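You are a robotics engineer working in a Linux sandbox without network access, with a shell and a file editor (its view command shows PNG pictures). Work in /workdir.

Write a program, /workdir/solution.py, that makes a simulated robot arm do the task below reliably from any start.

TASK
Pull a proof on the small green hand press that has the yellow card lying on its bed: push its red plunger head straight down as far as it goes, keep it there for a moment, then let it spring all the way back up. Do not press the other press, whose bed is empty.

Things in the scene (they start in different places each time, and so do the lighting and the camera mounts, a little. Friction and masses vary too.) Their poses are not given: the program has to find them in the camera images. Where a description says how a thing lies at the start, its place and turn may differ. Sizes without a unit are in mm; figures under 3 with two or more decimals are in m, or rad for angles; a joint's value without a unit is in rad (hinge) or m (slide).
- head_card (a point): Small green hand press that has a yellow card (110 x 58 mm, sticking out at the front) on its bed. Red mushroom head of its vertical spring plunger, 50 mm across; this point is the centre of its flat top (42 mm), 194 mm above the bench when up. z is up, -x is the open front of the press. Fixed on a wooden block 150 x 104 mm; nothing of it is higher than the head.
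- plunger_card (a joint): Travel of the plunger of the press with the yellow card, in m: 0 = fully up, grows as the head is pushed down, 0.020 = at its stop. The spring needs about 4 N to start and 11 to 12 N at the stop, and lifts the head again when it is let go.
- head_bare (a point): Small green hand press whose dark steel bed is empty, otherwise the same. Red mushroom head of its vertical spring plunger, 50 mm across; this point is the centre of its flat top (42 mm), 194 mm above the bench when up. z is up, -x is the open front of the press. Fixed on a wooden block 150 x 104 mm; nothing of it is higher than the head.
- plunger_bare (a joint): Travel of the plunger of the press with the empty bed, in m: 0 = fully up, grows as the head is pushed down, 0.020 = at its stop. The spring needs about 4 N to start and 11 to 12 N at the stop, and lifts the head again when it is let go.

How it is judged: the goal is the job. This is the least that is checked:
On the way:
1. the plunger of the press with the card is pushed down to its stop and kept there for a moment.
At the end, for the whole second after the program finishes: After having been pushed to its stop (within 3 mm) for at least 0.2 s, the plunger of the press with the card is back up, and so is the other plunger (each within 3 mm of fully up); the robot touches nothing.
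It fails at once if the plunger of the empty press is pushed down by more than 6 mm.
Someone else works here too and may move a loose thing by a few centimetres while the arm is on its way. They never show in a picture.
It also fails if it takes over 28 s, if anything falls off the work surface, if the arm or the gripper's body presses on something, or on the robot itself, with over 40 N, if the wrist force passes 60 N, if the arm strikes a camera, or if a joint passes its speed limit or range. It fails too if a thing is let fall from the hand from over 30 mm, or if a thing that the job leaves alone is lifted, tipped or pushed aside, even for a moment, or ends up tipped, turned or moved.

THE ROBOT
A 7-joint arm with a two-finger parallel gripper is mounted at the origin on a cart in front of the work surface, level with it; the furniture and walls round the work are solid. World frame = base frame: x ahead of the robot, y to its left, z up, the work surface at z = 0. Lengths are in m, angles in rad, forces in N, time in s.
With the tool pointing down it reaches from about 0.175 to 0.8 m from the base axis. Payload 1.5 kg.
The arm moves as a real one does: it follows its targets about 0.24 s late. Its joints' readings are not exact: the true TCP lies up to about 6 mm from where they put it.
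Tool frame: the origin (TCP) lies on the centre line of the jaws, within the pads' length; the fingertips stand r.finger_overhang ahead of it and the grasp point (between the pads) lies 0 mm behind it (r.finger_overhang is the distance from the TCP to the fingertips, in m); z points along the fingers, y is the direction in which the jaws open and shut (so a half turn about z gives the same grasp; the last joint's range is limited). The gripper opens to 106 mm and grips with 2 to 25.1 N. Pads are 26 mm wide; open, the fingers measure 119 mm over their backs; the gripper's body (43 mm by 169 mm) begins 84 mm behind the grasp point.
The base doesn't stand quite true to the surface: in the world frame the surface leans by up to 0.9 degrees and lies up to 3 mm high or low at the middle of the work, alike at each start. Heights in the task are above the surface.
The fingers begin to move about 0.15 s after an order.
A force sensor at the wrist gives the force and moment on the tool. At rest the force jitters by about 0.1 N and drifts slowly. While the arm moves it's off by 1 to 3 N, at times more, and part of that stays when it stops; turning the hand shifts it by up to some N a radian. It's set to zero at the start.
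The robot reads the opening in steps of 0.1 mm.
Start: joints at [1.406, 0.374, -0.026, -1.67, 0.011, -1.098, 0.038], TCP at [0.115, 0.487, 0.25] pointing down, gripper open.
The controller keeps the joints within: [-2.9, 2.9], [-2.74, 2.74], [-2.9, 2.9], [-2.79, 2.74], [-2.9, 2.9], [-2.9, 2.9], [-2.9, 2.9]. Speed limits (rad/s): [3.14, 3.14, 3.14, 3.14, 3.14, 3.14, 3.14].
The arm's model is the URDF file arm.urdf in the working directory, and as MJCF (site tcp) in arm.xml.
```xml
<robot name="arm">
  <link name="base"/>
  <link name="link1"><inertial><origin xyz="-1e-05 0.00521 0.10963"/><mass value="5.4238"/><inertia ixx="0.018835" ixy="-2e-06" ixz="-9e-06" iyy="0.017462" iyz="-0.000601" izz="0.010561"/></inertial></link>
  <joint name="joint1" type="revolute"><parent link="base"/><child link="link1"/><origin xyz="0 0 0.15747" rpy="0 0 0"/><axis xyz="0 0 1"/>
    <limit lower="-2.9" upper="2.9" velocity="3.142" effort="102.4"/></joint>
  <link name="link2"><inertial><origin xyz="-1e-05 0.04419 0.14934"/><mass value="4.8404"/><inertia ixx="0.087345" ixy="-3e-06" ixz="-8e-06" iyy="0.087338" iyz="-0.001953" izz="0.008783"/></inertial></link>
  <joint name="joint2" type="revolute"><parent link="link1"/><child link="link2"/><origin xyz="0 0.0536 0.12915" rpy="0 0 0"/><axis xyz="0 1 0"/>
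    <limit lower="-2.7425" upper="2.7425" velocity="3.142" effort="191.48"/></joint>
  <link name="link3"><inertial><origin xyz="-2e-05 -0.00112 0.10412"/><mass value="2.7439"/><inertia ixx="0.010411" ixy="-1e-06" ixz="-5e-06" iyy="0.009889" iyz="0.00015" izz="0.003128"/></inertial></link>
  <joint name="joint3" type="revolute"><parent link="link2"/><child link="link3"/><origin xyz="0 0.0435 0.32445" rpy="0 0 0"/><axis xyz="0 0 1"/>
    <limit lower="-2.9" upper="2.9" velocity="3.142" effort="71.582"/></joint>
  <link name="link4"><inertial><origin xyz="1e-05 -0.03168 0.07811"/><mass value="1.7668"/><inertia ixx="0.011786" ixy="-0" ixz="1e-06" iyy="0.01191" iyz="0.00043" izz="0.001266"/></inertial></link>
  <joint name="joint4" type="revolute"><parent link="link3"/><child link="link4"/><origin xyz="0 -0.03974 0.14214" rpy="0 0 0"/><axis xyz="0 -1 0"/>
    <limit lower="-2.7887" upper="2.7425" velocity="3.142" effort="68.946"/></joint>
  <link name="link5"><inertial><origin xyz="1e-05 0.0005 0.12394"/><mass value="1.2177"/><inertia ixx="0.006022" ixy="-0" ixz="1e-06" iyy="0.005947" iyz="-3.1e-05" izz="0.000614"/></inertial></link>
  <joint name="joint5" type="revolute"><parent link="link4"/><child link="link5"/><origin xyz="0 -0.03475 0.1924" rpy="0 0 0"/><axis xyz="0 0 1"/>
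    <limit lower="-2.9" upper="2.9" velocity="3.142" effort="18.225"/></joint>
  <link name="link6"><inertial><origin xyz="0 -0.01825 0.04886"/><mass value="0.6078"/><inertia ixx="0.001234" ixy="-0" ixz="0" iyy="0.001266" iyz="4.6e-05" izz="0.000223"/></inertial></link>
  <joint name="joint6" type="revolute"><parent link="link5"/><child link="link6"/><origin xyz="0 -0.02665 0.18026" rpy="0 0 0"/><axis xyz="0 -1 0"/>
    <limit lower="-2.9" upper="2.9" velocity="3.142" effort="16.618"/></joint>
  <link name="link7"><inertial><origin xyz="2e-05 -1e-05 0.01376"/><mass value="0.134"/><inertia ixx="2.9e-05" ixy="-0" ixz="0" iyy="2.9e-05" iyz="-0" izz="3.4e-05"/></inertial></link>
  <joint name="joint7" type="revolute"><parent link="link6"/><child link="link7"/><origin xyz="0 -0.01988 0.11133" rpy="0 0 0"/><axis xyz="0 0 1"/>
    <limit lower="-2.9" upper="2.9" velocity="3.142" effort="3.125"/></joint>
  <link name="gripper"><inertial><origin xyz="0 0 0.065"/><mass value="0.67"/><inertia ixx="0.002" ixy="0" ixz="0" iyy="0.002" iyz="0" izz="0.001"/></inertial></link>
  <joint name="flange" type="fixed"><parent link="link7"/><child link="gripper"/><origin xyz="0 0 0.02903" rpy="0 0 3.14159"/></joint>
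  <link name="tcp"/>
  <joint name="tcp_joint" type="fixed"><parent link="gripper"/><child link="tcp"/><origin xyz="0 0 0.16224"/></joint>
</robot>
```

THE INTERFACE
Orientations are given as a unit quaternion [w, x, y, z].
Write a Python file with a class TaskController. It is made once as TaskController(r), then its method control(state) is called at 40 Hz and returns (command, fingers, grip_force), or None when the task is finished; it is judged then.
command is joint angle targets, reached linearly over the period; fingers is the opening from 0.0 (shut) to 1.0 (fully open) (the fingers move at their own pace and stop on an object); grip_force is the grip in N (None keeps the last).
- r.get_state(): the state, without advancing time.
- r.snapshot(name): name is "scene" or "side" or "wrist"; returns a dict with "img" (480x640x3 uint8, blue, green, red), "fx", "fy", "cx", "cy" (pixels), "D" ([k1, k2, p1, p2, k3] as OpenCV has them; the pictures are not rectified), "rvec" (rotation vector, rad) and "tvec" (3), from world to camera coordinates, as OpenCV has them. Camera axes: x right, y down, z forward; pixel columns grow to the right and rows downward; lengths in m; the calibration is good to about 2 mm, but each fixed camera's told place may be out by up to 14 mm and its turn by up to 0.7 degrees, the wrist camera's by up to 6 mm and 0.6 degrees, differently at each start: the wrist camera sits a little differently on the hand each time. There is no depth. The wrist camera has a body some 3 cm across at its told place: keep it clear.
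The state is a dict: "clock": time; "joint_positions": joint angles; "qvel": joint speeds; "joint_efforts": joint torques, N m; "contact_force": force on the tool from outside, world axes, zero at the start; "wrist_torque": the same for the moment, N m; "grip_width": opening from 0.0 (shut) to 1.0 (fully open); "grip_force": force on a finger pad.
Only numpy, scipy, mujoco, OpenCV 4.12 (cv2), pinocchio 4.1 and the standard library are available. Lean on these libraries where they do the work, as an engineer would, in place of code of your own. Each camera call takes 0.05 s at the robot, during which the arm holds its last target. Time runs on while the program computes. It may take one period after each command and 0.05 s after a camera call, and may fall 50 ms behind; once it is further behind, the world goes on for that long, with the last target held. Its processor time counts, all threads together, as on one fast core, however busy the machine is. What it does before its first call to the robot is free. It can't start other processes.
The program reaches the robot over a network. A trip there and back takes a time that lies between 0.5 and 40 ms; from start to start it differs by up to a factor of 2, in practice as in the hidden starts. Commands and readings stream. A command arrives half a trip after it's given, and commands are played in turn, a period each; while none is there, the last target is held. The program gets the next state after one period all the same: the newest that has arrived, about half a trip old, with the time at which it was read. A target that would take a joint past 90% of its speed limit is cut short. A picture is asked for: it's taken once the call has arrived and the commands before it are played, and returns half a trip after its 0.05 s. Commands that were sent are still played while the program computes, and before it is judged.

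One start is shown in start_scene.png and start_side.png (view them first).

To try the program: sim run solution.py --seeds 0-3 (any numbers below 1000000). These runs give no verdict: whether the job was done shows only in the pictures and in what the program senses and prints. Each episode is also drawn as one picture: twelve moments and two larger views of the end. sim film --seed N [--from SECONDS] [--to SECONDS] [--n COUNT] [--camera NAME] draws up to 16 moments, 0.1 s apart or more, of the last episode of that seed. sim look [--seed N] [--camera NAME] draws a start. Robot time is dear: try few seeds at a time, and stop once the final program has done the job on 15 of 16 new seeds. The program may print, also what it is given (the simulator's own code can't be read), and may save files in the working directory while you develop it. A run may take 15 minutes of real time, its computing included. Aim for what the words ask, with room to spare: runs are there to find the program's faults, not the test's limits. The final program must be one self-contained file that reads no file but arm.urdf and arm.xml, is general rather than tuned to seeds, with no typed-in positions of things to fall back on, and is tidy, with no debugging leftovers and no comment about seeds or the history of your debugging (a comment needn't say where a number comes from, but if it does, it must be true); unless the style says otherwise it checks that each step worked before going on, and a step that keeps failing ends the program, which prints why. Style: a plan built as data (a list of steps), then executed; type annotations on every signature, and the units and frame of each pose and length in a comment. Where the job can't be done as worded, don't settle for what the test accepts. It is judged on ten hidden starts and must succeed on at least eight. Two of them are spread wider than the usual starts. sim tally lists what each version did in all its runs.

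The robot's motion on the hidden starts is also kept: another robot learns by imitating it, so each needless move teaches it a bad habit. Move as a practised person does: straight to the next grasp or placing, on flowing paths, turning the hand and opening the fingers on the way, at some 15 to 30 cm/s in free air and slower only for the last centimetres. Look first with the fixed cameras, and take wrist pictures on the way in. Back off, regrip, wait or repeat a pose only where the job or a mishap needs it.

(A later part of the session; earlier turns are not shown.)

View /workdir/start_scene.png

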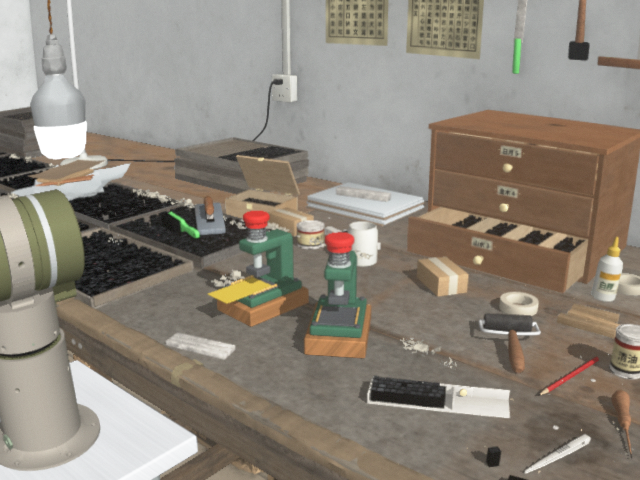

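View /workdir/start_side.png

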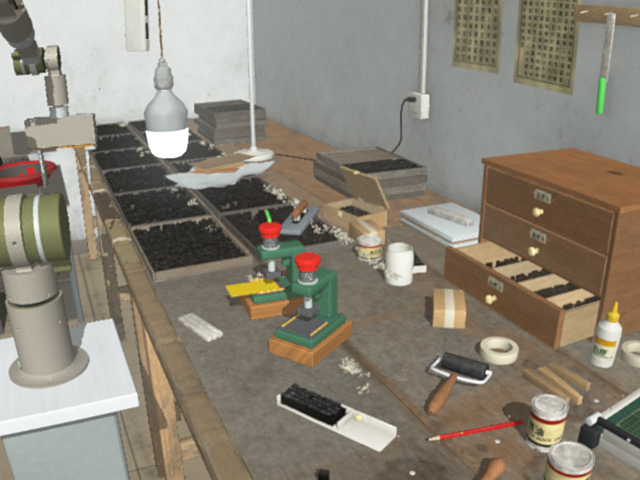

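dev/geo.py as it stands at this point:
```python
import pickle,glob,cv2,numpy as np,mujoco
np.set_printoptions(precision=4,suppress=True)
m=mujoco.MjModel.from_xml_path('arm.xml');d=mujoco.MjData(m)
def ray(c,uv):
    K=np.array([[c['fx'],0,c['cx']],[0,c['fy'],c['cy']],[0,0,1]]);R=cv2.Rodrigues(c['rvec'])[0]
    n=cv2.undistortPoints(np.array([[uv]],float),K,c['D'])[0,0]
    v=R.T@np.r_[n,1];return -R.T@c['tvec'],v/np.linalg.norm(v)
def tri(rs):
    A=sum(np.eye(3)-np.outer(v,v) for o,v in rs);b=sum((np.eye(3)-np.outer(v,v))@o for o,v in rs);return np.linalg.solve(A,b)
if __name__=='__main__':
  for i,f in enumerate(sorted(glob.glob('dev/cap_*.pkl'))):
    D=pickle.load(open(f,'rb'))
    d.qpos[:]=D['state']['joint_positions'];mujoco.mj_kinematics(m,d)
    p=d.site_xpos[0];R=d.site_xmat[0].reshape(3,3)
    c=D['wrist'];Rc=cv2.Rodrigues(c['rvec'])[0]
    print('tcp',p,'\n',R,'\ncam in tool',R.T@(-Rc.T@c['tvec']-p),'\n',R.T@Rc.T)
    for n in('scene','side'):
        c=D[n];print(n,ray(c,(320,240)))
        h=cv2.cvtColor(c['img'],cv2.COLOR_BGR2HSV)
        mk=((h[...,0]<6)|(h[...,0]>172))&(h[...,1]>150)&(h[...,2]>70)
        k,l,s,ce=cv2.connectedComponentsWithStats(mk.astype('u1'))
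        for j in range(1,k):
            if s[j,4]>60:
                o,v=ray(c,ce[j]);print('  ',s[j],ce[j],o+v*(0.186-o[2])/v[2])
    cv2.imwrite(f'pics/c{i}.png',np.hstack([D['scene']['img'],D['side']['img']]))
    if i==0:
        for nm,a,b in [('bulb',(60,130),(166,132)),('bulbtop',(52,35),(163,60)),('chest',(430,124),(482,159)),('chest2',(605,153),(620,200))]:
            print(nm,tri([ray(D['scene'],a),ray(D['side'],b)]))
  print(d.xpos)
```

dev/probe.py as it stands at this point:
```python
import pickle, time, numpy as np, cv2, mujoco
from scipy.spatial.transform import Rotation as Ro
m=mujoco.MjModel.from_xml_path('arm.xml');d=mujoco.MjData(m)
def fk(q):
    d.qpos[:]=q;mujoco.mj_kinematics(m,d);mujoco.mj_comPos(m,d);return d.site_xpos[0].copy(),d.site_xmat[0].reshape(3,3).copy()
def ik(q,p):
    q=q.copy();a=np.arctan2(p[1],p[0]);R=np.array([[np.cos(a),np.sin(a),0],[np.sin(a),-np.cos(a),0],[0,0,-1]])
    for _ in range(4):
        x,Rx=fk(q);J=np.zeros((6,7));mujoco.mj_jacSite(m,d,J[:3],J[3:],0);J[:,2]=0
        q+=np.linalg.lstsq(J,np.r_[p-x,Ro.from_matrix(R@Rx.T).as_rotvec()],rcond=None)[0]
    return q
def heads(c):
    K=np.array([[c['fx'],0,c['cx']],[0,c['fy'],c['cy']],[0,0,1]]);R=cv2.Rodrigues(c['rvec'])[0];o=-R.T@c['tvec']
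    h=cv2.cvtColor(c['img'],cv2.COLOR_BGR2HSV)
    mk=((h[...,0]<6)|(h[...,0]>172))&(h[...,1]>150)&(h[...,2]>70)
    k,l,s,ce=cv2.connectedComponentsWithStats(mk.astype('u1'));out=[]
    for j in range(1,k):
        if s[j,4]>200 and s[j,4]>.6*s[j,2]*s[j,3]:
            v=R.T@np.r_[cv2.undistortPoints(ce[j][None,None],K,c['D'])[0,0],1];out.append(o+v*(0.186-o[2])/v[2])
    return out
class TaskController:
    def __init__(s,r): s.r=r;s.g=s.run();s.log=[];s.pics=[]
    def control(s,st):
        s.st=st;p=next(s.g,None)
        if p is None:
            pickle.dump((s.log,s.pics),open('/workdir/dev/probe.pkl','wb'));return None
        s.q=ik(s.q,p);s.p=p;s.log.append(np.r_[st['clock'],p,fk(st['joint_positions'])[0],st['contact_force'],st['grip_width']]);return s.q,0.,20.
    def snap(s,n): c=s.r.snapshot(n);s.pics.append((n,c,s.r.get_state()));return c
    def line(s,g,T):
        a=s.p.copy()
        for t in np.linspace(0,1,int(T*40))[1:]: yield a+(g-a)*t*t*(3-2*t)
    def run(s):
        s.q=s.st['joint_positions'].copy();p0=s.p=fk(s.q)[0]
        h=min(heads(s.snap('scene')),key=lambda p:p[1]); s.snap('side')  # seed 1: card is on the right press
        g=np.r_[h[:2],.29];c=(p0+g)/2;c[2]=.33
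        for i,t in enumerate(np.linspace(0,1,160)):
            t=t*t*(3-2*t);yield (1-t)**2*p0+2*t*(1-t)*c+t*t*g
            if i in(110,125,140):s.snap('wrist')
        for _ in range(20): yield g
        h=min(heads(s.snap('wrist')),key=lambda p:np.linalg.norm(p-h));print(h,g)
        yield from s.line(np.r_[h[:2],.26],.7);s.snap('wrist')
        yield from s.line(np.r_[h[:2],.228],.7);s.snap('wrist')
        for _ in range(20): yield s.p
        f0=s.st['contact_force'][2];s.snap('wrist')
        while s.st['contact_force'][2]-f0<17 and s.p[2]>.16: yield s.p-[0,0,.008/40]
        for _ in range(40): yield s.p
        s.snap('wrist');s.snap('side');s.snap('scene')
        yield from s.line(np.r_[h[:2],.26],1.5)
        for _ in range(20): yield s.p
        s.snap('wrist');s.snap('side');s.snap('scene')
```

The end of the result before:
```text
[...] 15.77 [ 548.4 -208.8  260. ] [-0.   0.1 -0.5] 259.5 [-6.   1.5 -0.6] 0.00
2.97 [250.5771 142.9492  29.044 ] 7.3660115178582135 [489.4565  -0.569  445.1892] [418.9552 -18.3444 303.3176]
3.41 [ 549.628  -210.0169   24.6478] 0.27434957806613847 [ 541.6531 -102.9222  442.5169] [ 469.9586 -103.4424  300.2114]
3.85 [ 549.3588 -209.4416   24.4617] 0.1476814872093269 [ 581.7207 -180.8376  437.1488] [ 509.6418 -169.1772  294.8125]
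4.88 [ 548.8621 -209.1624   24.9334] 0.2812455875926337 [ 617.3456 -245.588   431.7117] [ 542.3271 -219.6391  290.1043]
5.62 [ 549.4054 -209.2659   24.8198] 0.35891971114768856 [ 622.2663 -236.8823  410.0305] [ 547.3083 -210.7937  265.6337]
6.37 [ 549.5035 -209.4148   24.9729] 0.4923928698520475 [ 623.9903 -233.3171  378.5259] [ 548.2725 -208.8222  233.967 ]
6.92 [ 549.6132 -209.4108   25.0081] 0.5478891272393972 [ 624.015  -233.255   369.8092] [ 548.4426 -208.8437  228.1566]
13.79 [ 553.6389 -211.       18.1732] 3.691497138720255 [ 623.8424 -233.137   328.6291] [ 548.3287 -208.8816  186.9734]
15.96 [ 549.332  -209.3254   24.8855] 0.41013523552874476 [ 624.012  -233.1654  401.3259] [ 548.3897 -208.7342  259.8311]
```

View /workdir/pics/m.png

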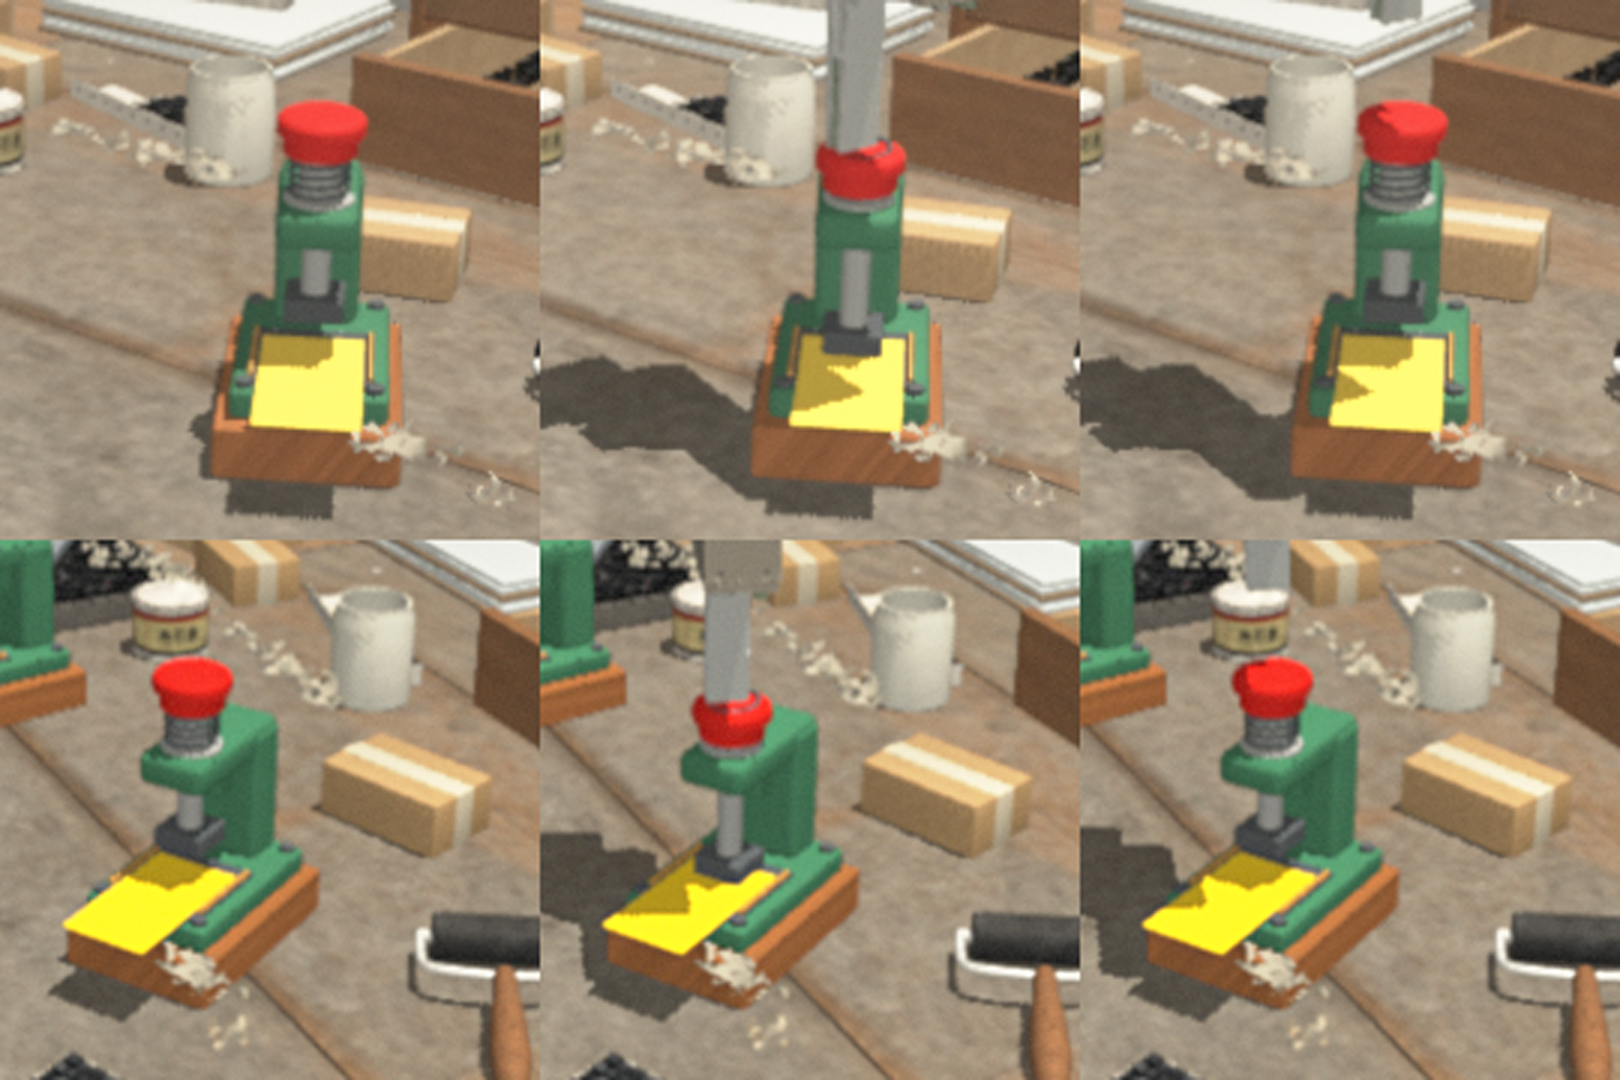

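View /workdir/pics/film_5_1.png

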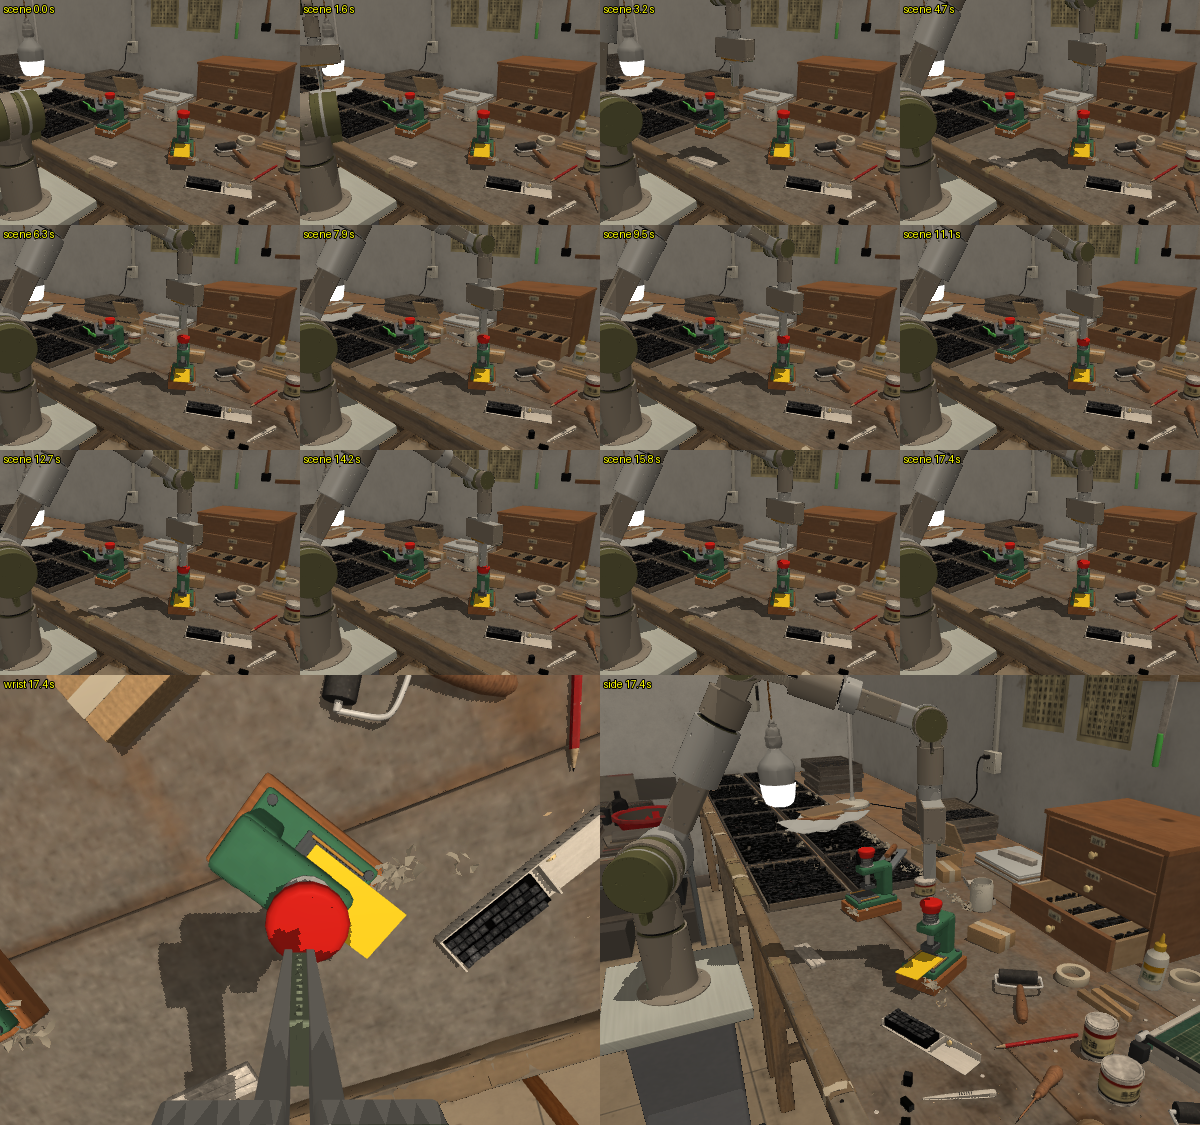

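```bash
cd /workdir; cat > solution.py <<'E'
"""Pull a proof: push the plunger of the press that has the yellow card, hold it, let it go.

The fixed cameras pick the press, the wrist camera corrects the aim on the way in, and the
shut fingertips push the head until the wrist force shows that the stop is reached.

Units are m, rad, N and s. Positions are in the world (base) frame, z up, unless noted.
"""
from collections import Counter, deque
from dataclasses import dataclass, field
from typing import Any, Callable, Iterator, Optional

import cv2
import mujoco
import numpy as np
from scipy.interpolate import BPoly
from scipy.optimize import least_squares, linear_sum_assignment
from scipy.spatial.transform import Rotation

Array = np.ndarray
Motion = Iterator[Array]  # one fingertip target per period: m, world

PERIOD = 0.025  # s
UP = np.array([0.0, 0.0, 1.0])  # unit vector, world

# The press.
HEAD_TOP = 0.194  # m above the bench: flat top of the head when up
HEAD_RADIUS = 0.025  # m
RIM_DEPTH = 0.004  # m below the top: the rim, which is the head's outline from above
BLOB_DEPTH = 0.010  # m below the top: middle of the head as the fixed cameras see it
FRAME_DEPTH = 0.060  # m below the top: the green arm that carries the plunger
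CARD_HEIGHT = 0.050  # m above the bench, roughly
CARD_RANGE = 0.080  # m, horizontal: yellow this near a plunger's axis counts as its card
STROKE = 0.020  # m, downward

# Seeing.
MAX_REACH = 0.85  # m from the base axis: red things farther out are ignored
PAIR_RANGE = 0.13  # m, horizontal: most that the fixed cameras may disagree on a head
TRACK_RANGE = 0.09  # m, horizontal: most that a wrist picture may move the aim
MIN_CARD_AREA = 4e-4  # m^2 of yellow, summed over the fixed cameras

# Moving.
CROSSING_RADIUS = 0.40  # m from the base axis: paths bow in, clear of the hanging lamp
ARC_HEIGHT = 0.14  # m above the head: inner control points of the approach curve
UPRIGHT_HEIGHT = 0.035  # m above the head: the approach is vertical from here down
TOUCH_GAP = 0.014  # m above the head: no contact is expected higher than this
TOUCH_SPEED = 0.040  # m/s
SPEED_UP = 0.6  # m/s^2
SLOW_DOWN = 0.35  # m/s^2
AIM_TIME = 0.15  # s: time constant with which a corrected aim is blended in
AIM_SPEED = 0.15  # m/s: fastest correction of the aim
GRIP_FORCE = 15.0  # N

# Feeling.
TOUCH_FORCE = 2.0  # N upward: half of what starts the spring
BUMP_FORCE = 20.0  # N: more than this in free air is a collision
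OVERLOAD_FORCE = 38.0  # N: a push is broken off at this
MAX_ATTEMPTS = 3


class StepFailed(Exception):
    """A step's check did not pass; the message says why."""


@dataclass(frozen=True)
class Step:
    """One entry of the plan: action(**args), and the step to resume at should it fail."""

    name: str
    action: Callable[..., Motion]
    args: dict[str, Any] = field(default_factory=dict)
    resume_at: str = "find the press"


@dataclass(frozen=True)
class Sighting:
    """A press head as one fixed camera sees it."""

    point: Array  # m, world: where the line of sight comes down to the height of the heads
    direction: Array  # unit vector, world: the line of sight
    card_area: float  # m^2 of yellow seen on this press's bed


class Picture:
    """A snapshot with its camera model and colour masks."""

    def __init__(self, shot: dict[str, Any]) -> None:
        self.focal = shot["fx"]  # px
        self.matrix = np.array([[shot["fx"], 0, shot["cx"]], [0, shot["fy"], shot["cy"]], [0, 0, 1.0]])
        self.distortion, self.rvec, self.tvec = (np.asarray(shot[k], float) for k in ("D", "rvec", "tvec"))
        self.rotation = cv2.Rodrigues(self.rvec)[0]  # world to camera
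        self.origin = -self.rotation.T @ self.tvec  # m, world
        self.hsv = cv2.cvtColor(shot["img"], cv2.COLOR_BGR2HSV)

    def on_plane(self, pixels: Array, height: float) -> Array:
        """Points (m, world) where the pixels' lines of sight meet the plane z = height (m)."""
        flat = cv2.undistortPoints(np.asarray(pixels, float).reshape(-1, 1, 2), self.matrix, self.distortion)
        rays = np.c_[flat[:, 0], np.ones(len(flat))] @ self.rotation
        return self.origin + rays * (height - self.origin[2]) / rays[:, 2:]

    def pixel(self, point: Array) -> Array:
        """Column and row (px) of a point (m, world)."""
        return cv2.projectPoints(point[None], self.rvec, self.tvec, self.matrix, self.distortion)[0][0, 0]

    def pixel_size(self, point: Array) -> float:
        """Length (m) that one pixel spans at a point (m, world)."""
        return float((self.rotation @ point + self.tvec)[2] / self.focal)

    def red_outlines(self) -> list[Array]:
        """Outlines (px) of the red patches, without thin things such as pencils."""
        mask = cv2.inRange(self.hsv, (0, 150, 45), (6, 255, 255))
        mask |= cv2.inRange(self.hsv, (172, 150, 45), (180, 255, 255))
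        mask = cv2.morphologyEx(mask, cv2.MORPH_OPEN, cv2.getStructuringElement(cv2.MORPH_ELLIPSE, (7, 7)))
        return [c[:, 0] for c in cv2.findContours(mask, cv2.RETR_EXTERNAL, cv2.CHAIN_APPROX_NONE)[0]]

    def is_green_at(self, point: Array, radius: float) -> bool:
        """Whether a good part of the picture within radius (m) of a point (m, world) is green."""
        size = int(2 * radius / self.pixel_size(point))  # px
        patch = cv2.getRectSubPix(self.hsv, (size, size), tuple(np.round(self.pixel(point)).tolist()))
        return np.count_nonzero(cv2.inRange(patch, (55, 60, 25), (95, 255, 255))) > 0.15 * size**2

    def yellow_area_under(self, point: Array) -> float:
        """Area (m^2) of yellow at the height of the bed, round the vertical through a point (m, world)."""
        pixels = cv2.findNonZero(cv2.inRange(self.hsv, (22, 130, 90), (35, 255, 255)))
        if pixels is None:
            return 0.0
        bed = np.r_[point[:2], CARD_HEIGHT]  # m, world
        count = np.sum(np.linalg.norm(self.on_plane(pixels, CARD_HEIGHT) - bed, axis=1) < CARD_RANGE)
        sight = self.origin - bed  # m, world
        return float(count * self.pixel_size(bed) ** 2 * np.linalg.norm(sight) / sight[2])


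def sight_heads(picture: Picture) -> list[Sighting]:
    """The red patches in a fixed camera's picture that are head-sized and stand on something green."""
    found = []
    for outline in picture.red_outlines():
        point = picture.on_plane(outline.mean(axis=0), HEAD_TOP - BLOB_DEPTH)[0]  # m, world
        width = cv2.boundingRect(outline)[2] * picture.pixel_size(point)  # m
        if np.hypot(*point[:2]) > MAX_REACH or not 1.4 * HEAD_RADIUS < width < 2.7 * HEAD_RADIUS:
            continue
        if picture.is_green_at(np.r_[point[:2], HEAD_TOP - FRAME_DEPTH], HEAD_RADIUS):
            sight = point - picture.origin  # m, world
            found.append(Sighting(point, sight / np.linalg.norm(sight), picture.yellow_area_under(point)))
    return found


def group_sightings(first: list[Sighting], second: list[Sighting]) -> list[list[Sighting]]:
    """Sort two cameras' sightings by press."""
    gaps = np.array([[np.linalg.norm(a.point - b.point) for b in second] for a in first])  # m
    gaps = np.minimum(gaps.reshape(len(first), len(second)), PAIR_RANGE)
    pairs = {i: j for i, j in zip(*linear_sum_assignment(gaps)) if gaps[i, j] < PAIR_RANGE}
    groups = [[a, second[pairs[i]]] if i in pairs else [a] for i, a in enumerate(first)]
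    return groups + [[b] for j, b in enumerate(second) if j not in pairs.values()]


def triangulate_head(sightings: list[Sighting]) -> Array:
    """Centre of the head's top (m, world) that best fits the lines of sight at the known height."""
    across = [(np.eye(3) - np.outer(s.direction, s.direction))[:2, :2] for s in sightings]
    centre = np.linalg.solve(sum(across), sum(a @ s.point[:2] for a, s in zip(across, sightings)))
    return np.r_[centre, HEAD_TOP]


def fit_head(picture: Picture, expected: Array) -> Optional[Array]:
    """Centre of the top (m, world) of the head nearest the expected one, from its rim in a wrist picture."""
    rows, columns = picture.hsv.shape[:2]
    fits = []
    for outline in picture.red_outlines():
        outline = outline[np.all((outline > 0) & (outline < (columns - 1, rows - 1)), axis=1)]
        if len(outline) < 100:
            continue
        rim = picture.on_plane(outline[::2], HEAD_TOP - RIM_DEPTH)[:, :2]  # m, world
        centre, radius = cv2.minEnclosingCircle((1e3 * rim).astype(np.float32))  # mm, world
        guess = 1e-3 * np.r_[centre, radius]  # m
        if np.linalg.norm(guess[:2] - expected[:2]) > TRACK_RANGE:
            continue
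        fit = least_squares(lambda c: np.linalg.norm(rim - c[:2], axis=1) - c[2], guess,
                            loss="cauchy", f_scale=0.0005, max_nfev=25)
        scale = HEAD_RADIUS / fit.x[2]  # the rim's known size fixes its distance from the camera
        if 0.87 < scale < 1.15 and np.mean(np.abs(fit.fun) < 0.001) > 0.5:
            sight = np.r_[fit.x[:2], HEAD_TOP - RIM_DEPTH] - picture.origin  # m, world
            fits.append(picture.origin + scale * sight + RIM_DEPTH * UP)
    return min(fits, key=lambda top: np.linalg.norm(top - expected), default=None)


def approach_path(start: Array, head: Array) -> tuple[Array, Array]:
    """An arc from start that ends straight down, just above head (both m, world).

    Returns the distance along it (m) of each point, and the points (m, world).
    """
    chord = np.linalg.norm(head[:2] - start[:2])  # m
    middle = (start[:2] + head[:2]) / 2  # m, world
    middle *= 1 - np.clip(np.linalg.norm(middle) - CROSSING_RADIUS, 0, chord / 4) / np.linalg.norm(middle)
    top = max(start[2], head[2] + min(ARC_HEIGHT, UPRIGHT_HEIGHT + chord / 2))  # m, world z
    controls = np.array([start, np.r_[middle, top], np.r_[head[:2], top], head + UPRIGHT_HEIGHT * UP])
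    points = np.vstack([BPoly(controls[:, None], [0, 1])(np.linspace(0, 1, 200)), head + TOUCH_GAP * UP])
    return np.r_[0, np.cumsum(np.linalg.norm(np.diff(points, axis=0), axis=1))], points


class Arm:
    """Kinematics of the point between the fingertips."""

    SOLVED_JOINTS = [0, 1, 3, 4, 5, 6]  # joint 3 stays put, which keeps the elbow up

    def __init__(self, overhang: float) -> None:
        """overhang: m from the TCP to the fingertips, along the tool's z."""
        self.model = mujoco.MjModel.from_xml_path("arm.xml")
        self.site = self.model.site("tcp").id
        self.model.site_pos[self.site, 2] += overhang
        self.data = mujoco.MjData(self.model)

    def tip(self, joints: Array) -> Array:
        """Position of the fingertips (m, world) at these joint angles (rad)."""
        self.data.qpos[:] = joints
        mujoco.mj_kinematics(self.model, self.data)
        return self.data.site_xpos[self.site].copy()

    def solve(self, joints: Array, tip: Array) -> Array:
        """Joint angles (rad) near joints that put the fingertips at tip (m, world).

        The hand points down and turns with the base, its camera on the outer side.
        """
        wanted = Rotation.from_euler("xz", [np.pi, np.arctan2(tip[1], tip[0])]).as_matrix()  # tool to world
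        joints, jacobian = joints.copy(), np.zeros((6, self.model.nv))
        for _ in range(3):
            shift = tip - self.tip(joints)  # m, world
            turn = Rotation.from_matrix(wanted @ self.data.site_xmat[self.site].reshape(3, 3).T).as_rotvec()
            mujoco.mj_comPos(self.model, self.data)
            mujoco.mj_jacSite(self.model, self.data, jacobian[:3], jacobian[3:], self.site)
            used = jacobian[:, self.SOLVED_JOINTS]
            joints[self.SOLVED_JOINTS] += used.T @ np.linalg.solve(used @ used.T + 4e-4 * np.eye(6), np.r_[shift, turn])
        return np.clip(joints, *self.model.jnt_range.T)


class TaskController:
    """Builds the plan and plays it, one fingertip target per period."""

    def __init__(self, r: Any) -> None:
        self.robot = r
        self.arm = Arm(r.finger_overhang)
        self.state: dict[str, Any] = {}
        self.joints: Optional[Array] = None  # rad: the last command
        self.target = np.zeros(3)  # m, world: where the fingertips were last sent
        self.tip = np.zeros(3)  # m, world: where the fingertips are
        self.head = np.zeros(3)  # m, world: centre of the top of the head to push, when up
        self.bare_heads: list[Array] = []  # m, world: heads to leave alone
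        self.forces: deque[Array] = deque(maxlen=12)  # N, world: the latest wrist readings
        self.tare = np.zeros(3)  # N, world: wrist reading in free air just above the head
        self.touch_height = 0.0  # m, world z of the fingertips when they met the head
        self.motion = self.execute(self.make_plan())

    def make_plan(self) -> list[Step]:
        """The job. Speeds in m/s, forces in N, times in s; lengths in m, counted from the head's top."""
        return [
            Step("find the press", self.find_press),
            Step("approach the head", self.approach, {"speed": 0.27, "look_distances": (0.125, 0.065)}),
            Step("touch the head", self.touch, {"max_depth": 0.012}),
            Step("push to the stop", self.push, {"stop_force": 16.0, "timeout": 4.0}),
            Step("keep it down", self.hold, {"min_force": 13.5, "duration": 0.6}),
            Step("let it up", self.release, {"height": 0.055}, resume_at="let it up"),
            Step("see it back up", self.check_up, {"tolerance": 0.003}, resume_at="see it back up"),
        ]

    def control(self, state: dict[str, Any]) -> Optional[tuple[Array, float, float]]:
        """Joint targets (rad), finger opening and grip force (N); None when finished."""
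        self.state = state
        self.tip = self.arm.tip(state["joint_positions"])
        self.forces.append(np.asarray(state["contact_force"], float))
        if self.joints is None:
            self.joints, self.target = np.array(state["joint_positions"], float), self.tip
        target = next(self.motion, None)
        if target is None:
            return None
        self.joints, self.target = self.arm.solve(self.joints, target), target
        return self.joints, 0.0, GRIP_FORCE

    def execute(self, plan: list[Step]) -> Motion:
        """Run the steps in turn; after a failure get clear and resume, or give up."""
        names = [step.name for step in plan]
        failures: Counter[str] = Counter()
        index = 0
        while index < len(plan):
            step = plan[index]
            try:
                yield from step.action(**step.args)
                index += 1
            except StepFailed as reason:
                failures[step.name] += 1
                print(f"'{step.name}' failed: {reason}")
                yield from self.rise_to(max(self.target[2], HEAD_TOP + 0.05))
                if failures[step.name] >= MAX_ATTEMPTS:
                    print(f"Giving up: '{step.name}' failed {MAX_ATTEMPTS} times.")
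                    return
                index = names.index(step.resume_at)
        print("Proof pulled; the plunger is back up.")

    # Steps.

    def find_press(self) -> Motion:
        """Pick the press with the card from the two fixed cameras."""
        presses = group_sightings(*(sight_heads(Picture(self.robot.snapshot(name))) for name in ("scene", "side")))
        if not presses:
            raise StepFailed("no press head is in view")
        presses.sort(key=lambda press: -sum(s.card_area for s in press))
        areas = [sum(s.card_area for s in press) for press in presses]  # m^2
        if areas[0] < max(MIN_CARD_AREA, 2 * sum(areas[1:])):
            raise StepFailed("cannot tell which press has the card")
        self.head, *self.bare_heads = (triangulate_head(press) for press in presses)
        yield from ()

    def approach(self, speed: float, look_distances: tuple[float, ...]) -> Motion:
        """Sweep to just above the head at speed (m/s), re-aiming at look_distances (m) from it."""
        planned = self.head  # m, world
        lengths, points = approach_path(self.target, planned)
        looks, seen = list(look_distances), False
        done, pace, offset = 0.0, 0.0, np.zeros(3)  # m along the path; m/s; m, world
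        deadline = self.state["clock"] + lengths[-1] / speed + 3.0  # s
        while done < lengths[-1] or looks:
            if np.linalg.norm(self.forces[-1]) > BUMP_FORCE:
                raise StepFailed("the hand bumped into something")
            if self.state["clock"] > deadline:
                raise StepFailed("the hand did not get to the head")
            if looks and np.linalg.norm(self.tip - self.head) < looks[0]:
                looks.pop(0)
                top = self.look_at_head()
                seen = top is not None
                self.head = top if seen else self.head
            error = self.head - planned - offset  # m, world: correction still to be blended in
            offset = offset + error * PERIOD / max(AIM_TIME, np.linalg.norm(error) / AIM_SPEED)
            # The last of the descent waits for any large correction to be made.
            room = max(lengths[-1] - done - max(np.linalg.norm(error[:2]) - 0.004, 0.0), 0.0)  # m
            limit = np.sqrt(TOUCH_SPEED**2 + 2 * SLOW_DOWN * room) if room > 0 else 0.0  # m/s
            pace = min(speed, pace + SPEED_UP * PERIOD, limit)
            done += pace * PERIOD
            yield np.array([np.interp(done, lengths, axis) for axis in points.T]) + offset
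        if not seen:
            raise StepFailed("the wrist camera does not see the head")
        if self.state["grip_width"] > 0.05:
            raise StepFailed("the fingers did not shut")

    def touch(self, max_depth: float) -> Motion:
        """Go down slowly until the head is felt, at most max_depth (m) below where its top was seen."""
        heights: deque[float] = deque(maxlen=3)  # m, world z of the fingertips in the last periods
        deadline = self.state["clock"] + 2.5  # s
        self.tare = np.median(self.forces, axis=0)
        while self.tip[2] > self.head[2] - max_depth and self.state["clock"] < deadline:
            heights.append(self.tip[2])
            if self.tip[2] > self.head[2] + TOUCH_GAP and self.load() < 2 * TOUCH_FORCE:
                self.tare = np.median(self.forces, axis=0)
            elif self.load() > TOUCH_FORCE:
                if np.linalg.norm(self.tip[:2] - self.head[:2]) > 0.008:
                    raise StepFailed("the fingertips came down off the head's centre")
                self.touch_height = heights[0]
                return
            aim = self.target[:2] + (self.head[:2] - self.target[:2]) * PERIOD / AIM_TIME  # m, world
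            yield np.r_[aim, self.target[2] - TOUCH_SPEED * PERIOD]
        raise StepFailed("the head was not felt where it was seen")

    def push(self, stop_force: float, timeout: float) -> Motion:
        """Push straight down until stop_force (N), more than the spring can give, is felt.

        The target is kept on a short leash below the fingertips. The arm yields like a spring,
        so this limits the force at the stop although the arm follows late.
        """
        leash = 0.0045  # m below the fingertips at the end of the stroke
        deadline = self.state["clock"] + timeout  # s
        while self.load() < stop_force:
            if self.travel() > STROKE + 0.010:
                raise StepFailed("the fingertips went deeper than the stroke")
            if self.state["clock"] > deadline:
                raise StepFailed("the stop was not reached in time")
            left = max(STROKE - self.travel(), 0.0)  # m
            if left < 0.002:
                leash += 0.002 * PERIOD  # lets out 2 mm/s, for poses in which the arm is softer
            height = np.clip(self.tip[2] - leash - 0.5 * left, self.target[2] - TOUCH_SPEED * PERIOD, self.target[2])
            yield np.r_[self.target[:2], height]
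        if self.travel() < STROKE - 0.004:
            raise StepFailed(f"blocked after {1e3 * self.travel():.0f} mm of the stroke")

    def hold(self, min_force: float, duration: float) -> Motion:
        """Stay on the stop for duration (s), feeling at least min_force (N)."""
        for _ in range(round(duration / PERIOD)):
            if not min_force < self.load() < OVERLOAD_FORCE:
                raise StepFailed(f"the force on the stop went to {self.load():.0f} N")
            yield self.target

    def release(self, height: float) -> Motion:
        """Rise straight up to height (m) above the head's top."""
        yield from self.rise_to(self.touch_height + height)
        if self.tip[2] < self.touch_height + height / 2:
            raise StepFailed("the hand did not come clear of the head")

    def check_up(self, tolerance: float) -> Motion:
        """See that the head is back within tolerance (m) of its height before the push."""
        top = self.look_at_head()
        if top is None:
            raise StepFailed("the wrist camera does not see the head")
        if top[2] < self.head[2] - tolerance:
            raise StepFailed(f"the head is still {1e3 * (self.head[2] - top[2]):.0f} mm down")
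        yield from ()

    # Shared by the steps.

    def rise_to(self, height: float) -> Motion:
        """Ease the fingertips straight up to height (m, world z) and let the arm arrive."""
        start = self.target  # m, world
        for t in np.linspace(0, 1, round(0.7 / PERIOD))[1:]:
            yield start + (height - start[2]) * t * t * (3 - 2 * t) * UP
        for _ in range(round(0.6 / PERIOD)):
            if abs(self.tip[2] - height) < 0.005:
                return
            yield self.target

    def look_at_head(self) -> Optional[Array]:
        """Top of the chosen head (m, world) in a new wrist picture, or None if it is not seen."""
        top = fit_head(Picture(self.robot.snapshot("wrist")), self.head)
        if top is None or any(np.linalg.norm(top - bare) < np.linalg.norm(top - self.head) for bare in self.bare_heads):
            return None
        return top

    def load(self) -> float:
        """Upward force (N) on the fingertips, averaged over three periods."""
        return float(np.mean(list(self.forces)[-3:], axis=0)[2] - self.tare[2])

    def travel(self) -> float:
        """How far (m) the fingertips have gone down since they met the head."""
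        return self.touch_height - self.tip[2]
E
cat > dev/offline.py <<'E'
import sys,glob,pickle,time;sys.path.insert(0,'.')
from solution import *
np.set_printoptions(precision=4,suppress=True,linewidth=160)
for f in sorted(glob.glob('dev/cap_*.pkl')):
    D=pickle.load(open(f,'rb'));t=time.process_time()
    g=group_sightings(*(sight_heads(Picture(D[n])) for n in('scene','side')))
    print([(triangulate_head(p),[round(s.card_area*1e4,1) for s in p]) for p in g],time.process_time()-t)
L,P=pickle.load(open('dev/probe.pkl','rb'))
for n,c,s in P:
    if n=='wrist':t=time.process_time();print(fit_head(Picture(c),np.array([.54,-.22,.194])),time.process_time()-t)
a=Arm(.011);q0=D['state']['joint_positions'];print(a.tip(q0))
for h in [(.6,.28),(.4,.25),(.55,.1),(.55,-.25),(.68,-.33),(.35,-.1),(.72,.1)]:
    h=np.r_[h,.194];l,p=approach_path(a.tip(q0),h);q=q0;e=0
    for x in p:q=a.solve(q,x);e=max(e,np.linalg.norm(a.tip(q)-x))
    i=np.argmax(np.linalg.norm(p-h,axis=1)<.125);j=np.argmax(np.linalg.norm(p-h,axis=1)<.065)
    print(h,'len %.2f'%l[-1],'bulb %.3f'%np.linalg.norm(p[:,:2]-[.36,.56],axis=1).min(),'zmax %.3f'%p[:,2].max(),'ik %.4f'%e,p[i]-h,p[j]-h,q)
E
python3 dev/offline.py
```

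```text
[(array([ 0.589 , -0.2491,  0.194 ]), [62.7, 59.5]), (array([0.4748, 0.108 , 0.194 ]), [0.0, 0.0])] 0.02102735499999997
[(array([ 0.5477, -0.2227,  0.194 ]), [62.9, 62.3]), (array([0.5524, 0.1842, 0.194 ]), [0.0, 0.0])] 0.011829523999999925
[(array([ 0.4991, -0.1978,  0.194 ]), [0.0, 1.2]), (array([0.5769, 0.1063, 0.194 ]), [55.6, 57.1])] 0.014435572000000008
[(array([ 0.6622, -0.1839,  0.194 ]), [0.0, 0.0]), (array([0.5726, 0.0611, 0.194 ]), [50.6])] 0.010978719999999997
None 0.004817293999999972
[ 0.5496 -0.2112  0.191 ] 0.012463649999999937
[ 0.5488 -0.21    0.1891] 0.006550191000000094
[ 0.5488 -0.2091  0.1936] 0.006687396000000012
[ 0.5489 -0.209   0.1922] 0.008987451999999951
[ 0.5495 -0.2094  0.1938] 0.00850580600000006
[ 0.5497 -0.2095  0.194 ] 0.00727032400000005
[ 0.5497 -0.2095  0.1737] 0.013314829999999889
[ 0.549  -0.2092  0.1928] 0.008654701999999848
[0.113  0.4833 0.2326]
[0.6   0.28  0.194] len 0.61 bulb 0.215 zmax 0.308 ik 0.0000 [-0.0734  0.0076  0.1008] [-0.0094  0.0005  0.0635] [ 0.4857  0.7255 -0.0251 -1.1602  0.0175 -1.2561  0.0249]
[0.4   0.25  0.194] len 0.45 bulb 0.235 zmax 0.308 ik 0.0000 [-0.055   0.0297  0.1075] [-0.0049  0.0024  0.0635] [ 0.6286  0.3535 -0.0251 -1.7948  0.0104 -0.9934  0.0408]
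[0.55  0.1   0.194] len 0.65 bulb 0.234 zmax 0.308 ik 0.0000 [-0.0595  0.0418  0.1014] [-0.0072  0.0049  0.0635] [ 0.2393  0.5163 -0.0251 -1.5335  0.0139 -1.092   0.0312]
[ 0.55  -0.25   0.194] len 0.91 bulb 0.251 zmax 0.308 ik 0.0000 [-0.0409  0.0686  0.0959] [-0.0064  0.0107  0.0635] [-0.3719  0.6042 -0.0251 -1.3813  0.0156 -1.1563  0.0278]
[ 0.68  -0.33   0.194] len 1.04 bulb 0.247 zmax 0.308 ik 0.0000 [-0.046   0.0652  0.0927] [-0.0076  0.0107  0.0622] [-0.4125  0.9727 -0.0251 -0.677   0.0208 -1.4921  0.0236]
[ 0.35  -0.1    0.194] len 0.69 bulb 0.258 zmax 0.308 ik 0.0000 [-0.0273  0.0671  0.1001] [-0.0035  0.0085  0.0635] [-0.1901  0.1506 -0.0251 -2.0739  0.0047 -0.9171  0.0605]
[0.72  0.1   0.194] len 0.78 bulb 0.230 zmax 0.308 ik 0.0000 [-0.0727  0.0274  0.0966] [-0.0113  0.0039  0.0635] [ 0.1806  0.8845 -0.0251 -0.854   0.0197 -1.4033  0.0234]
```

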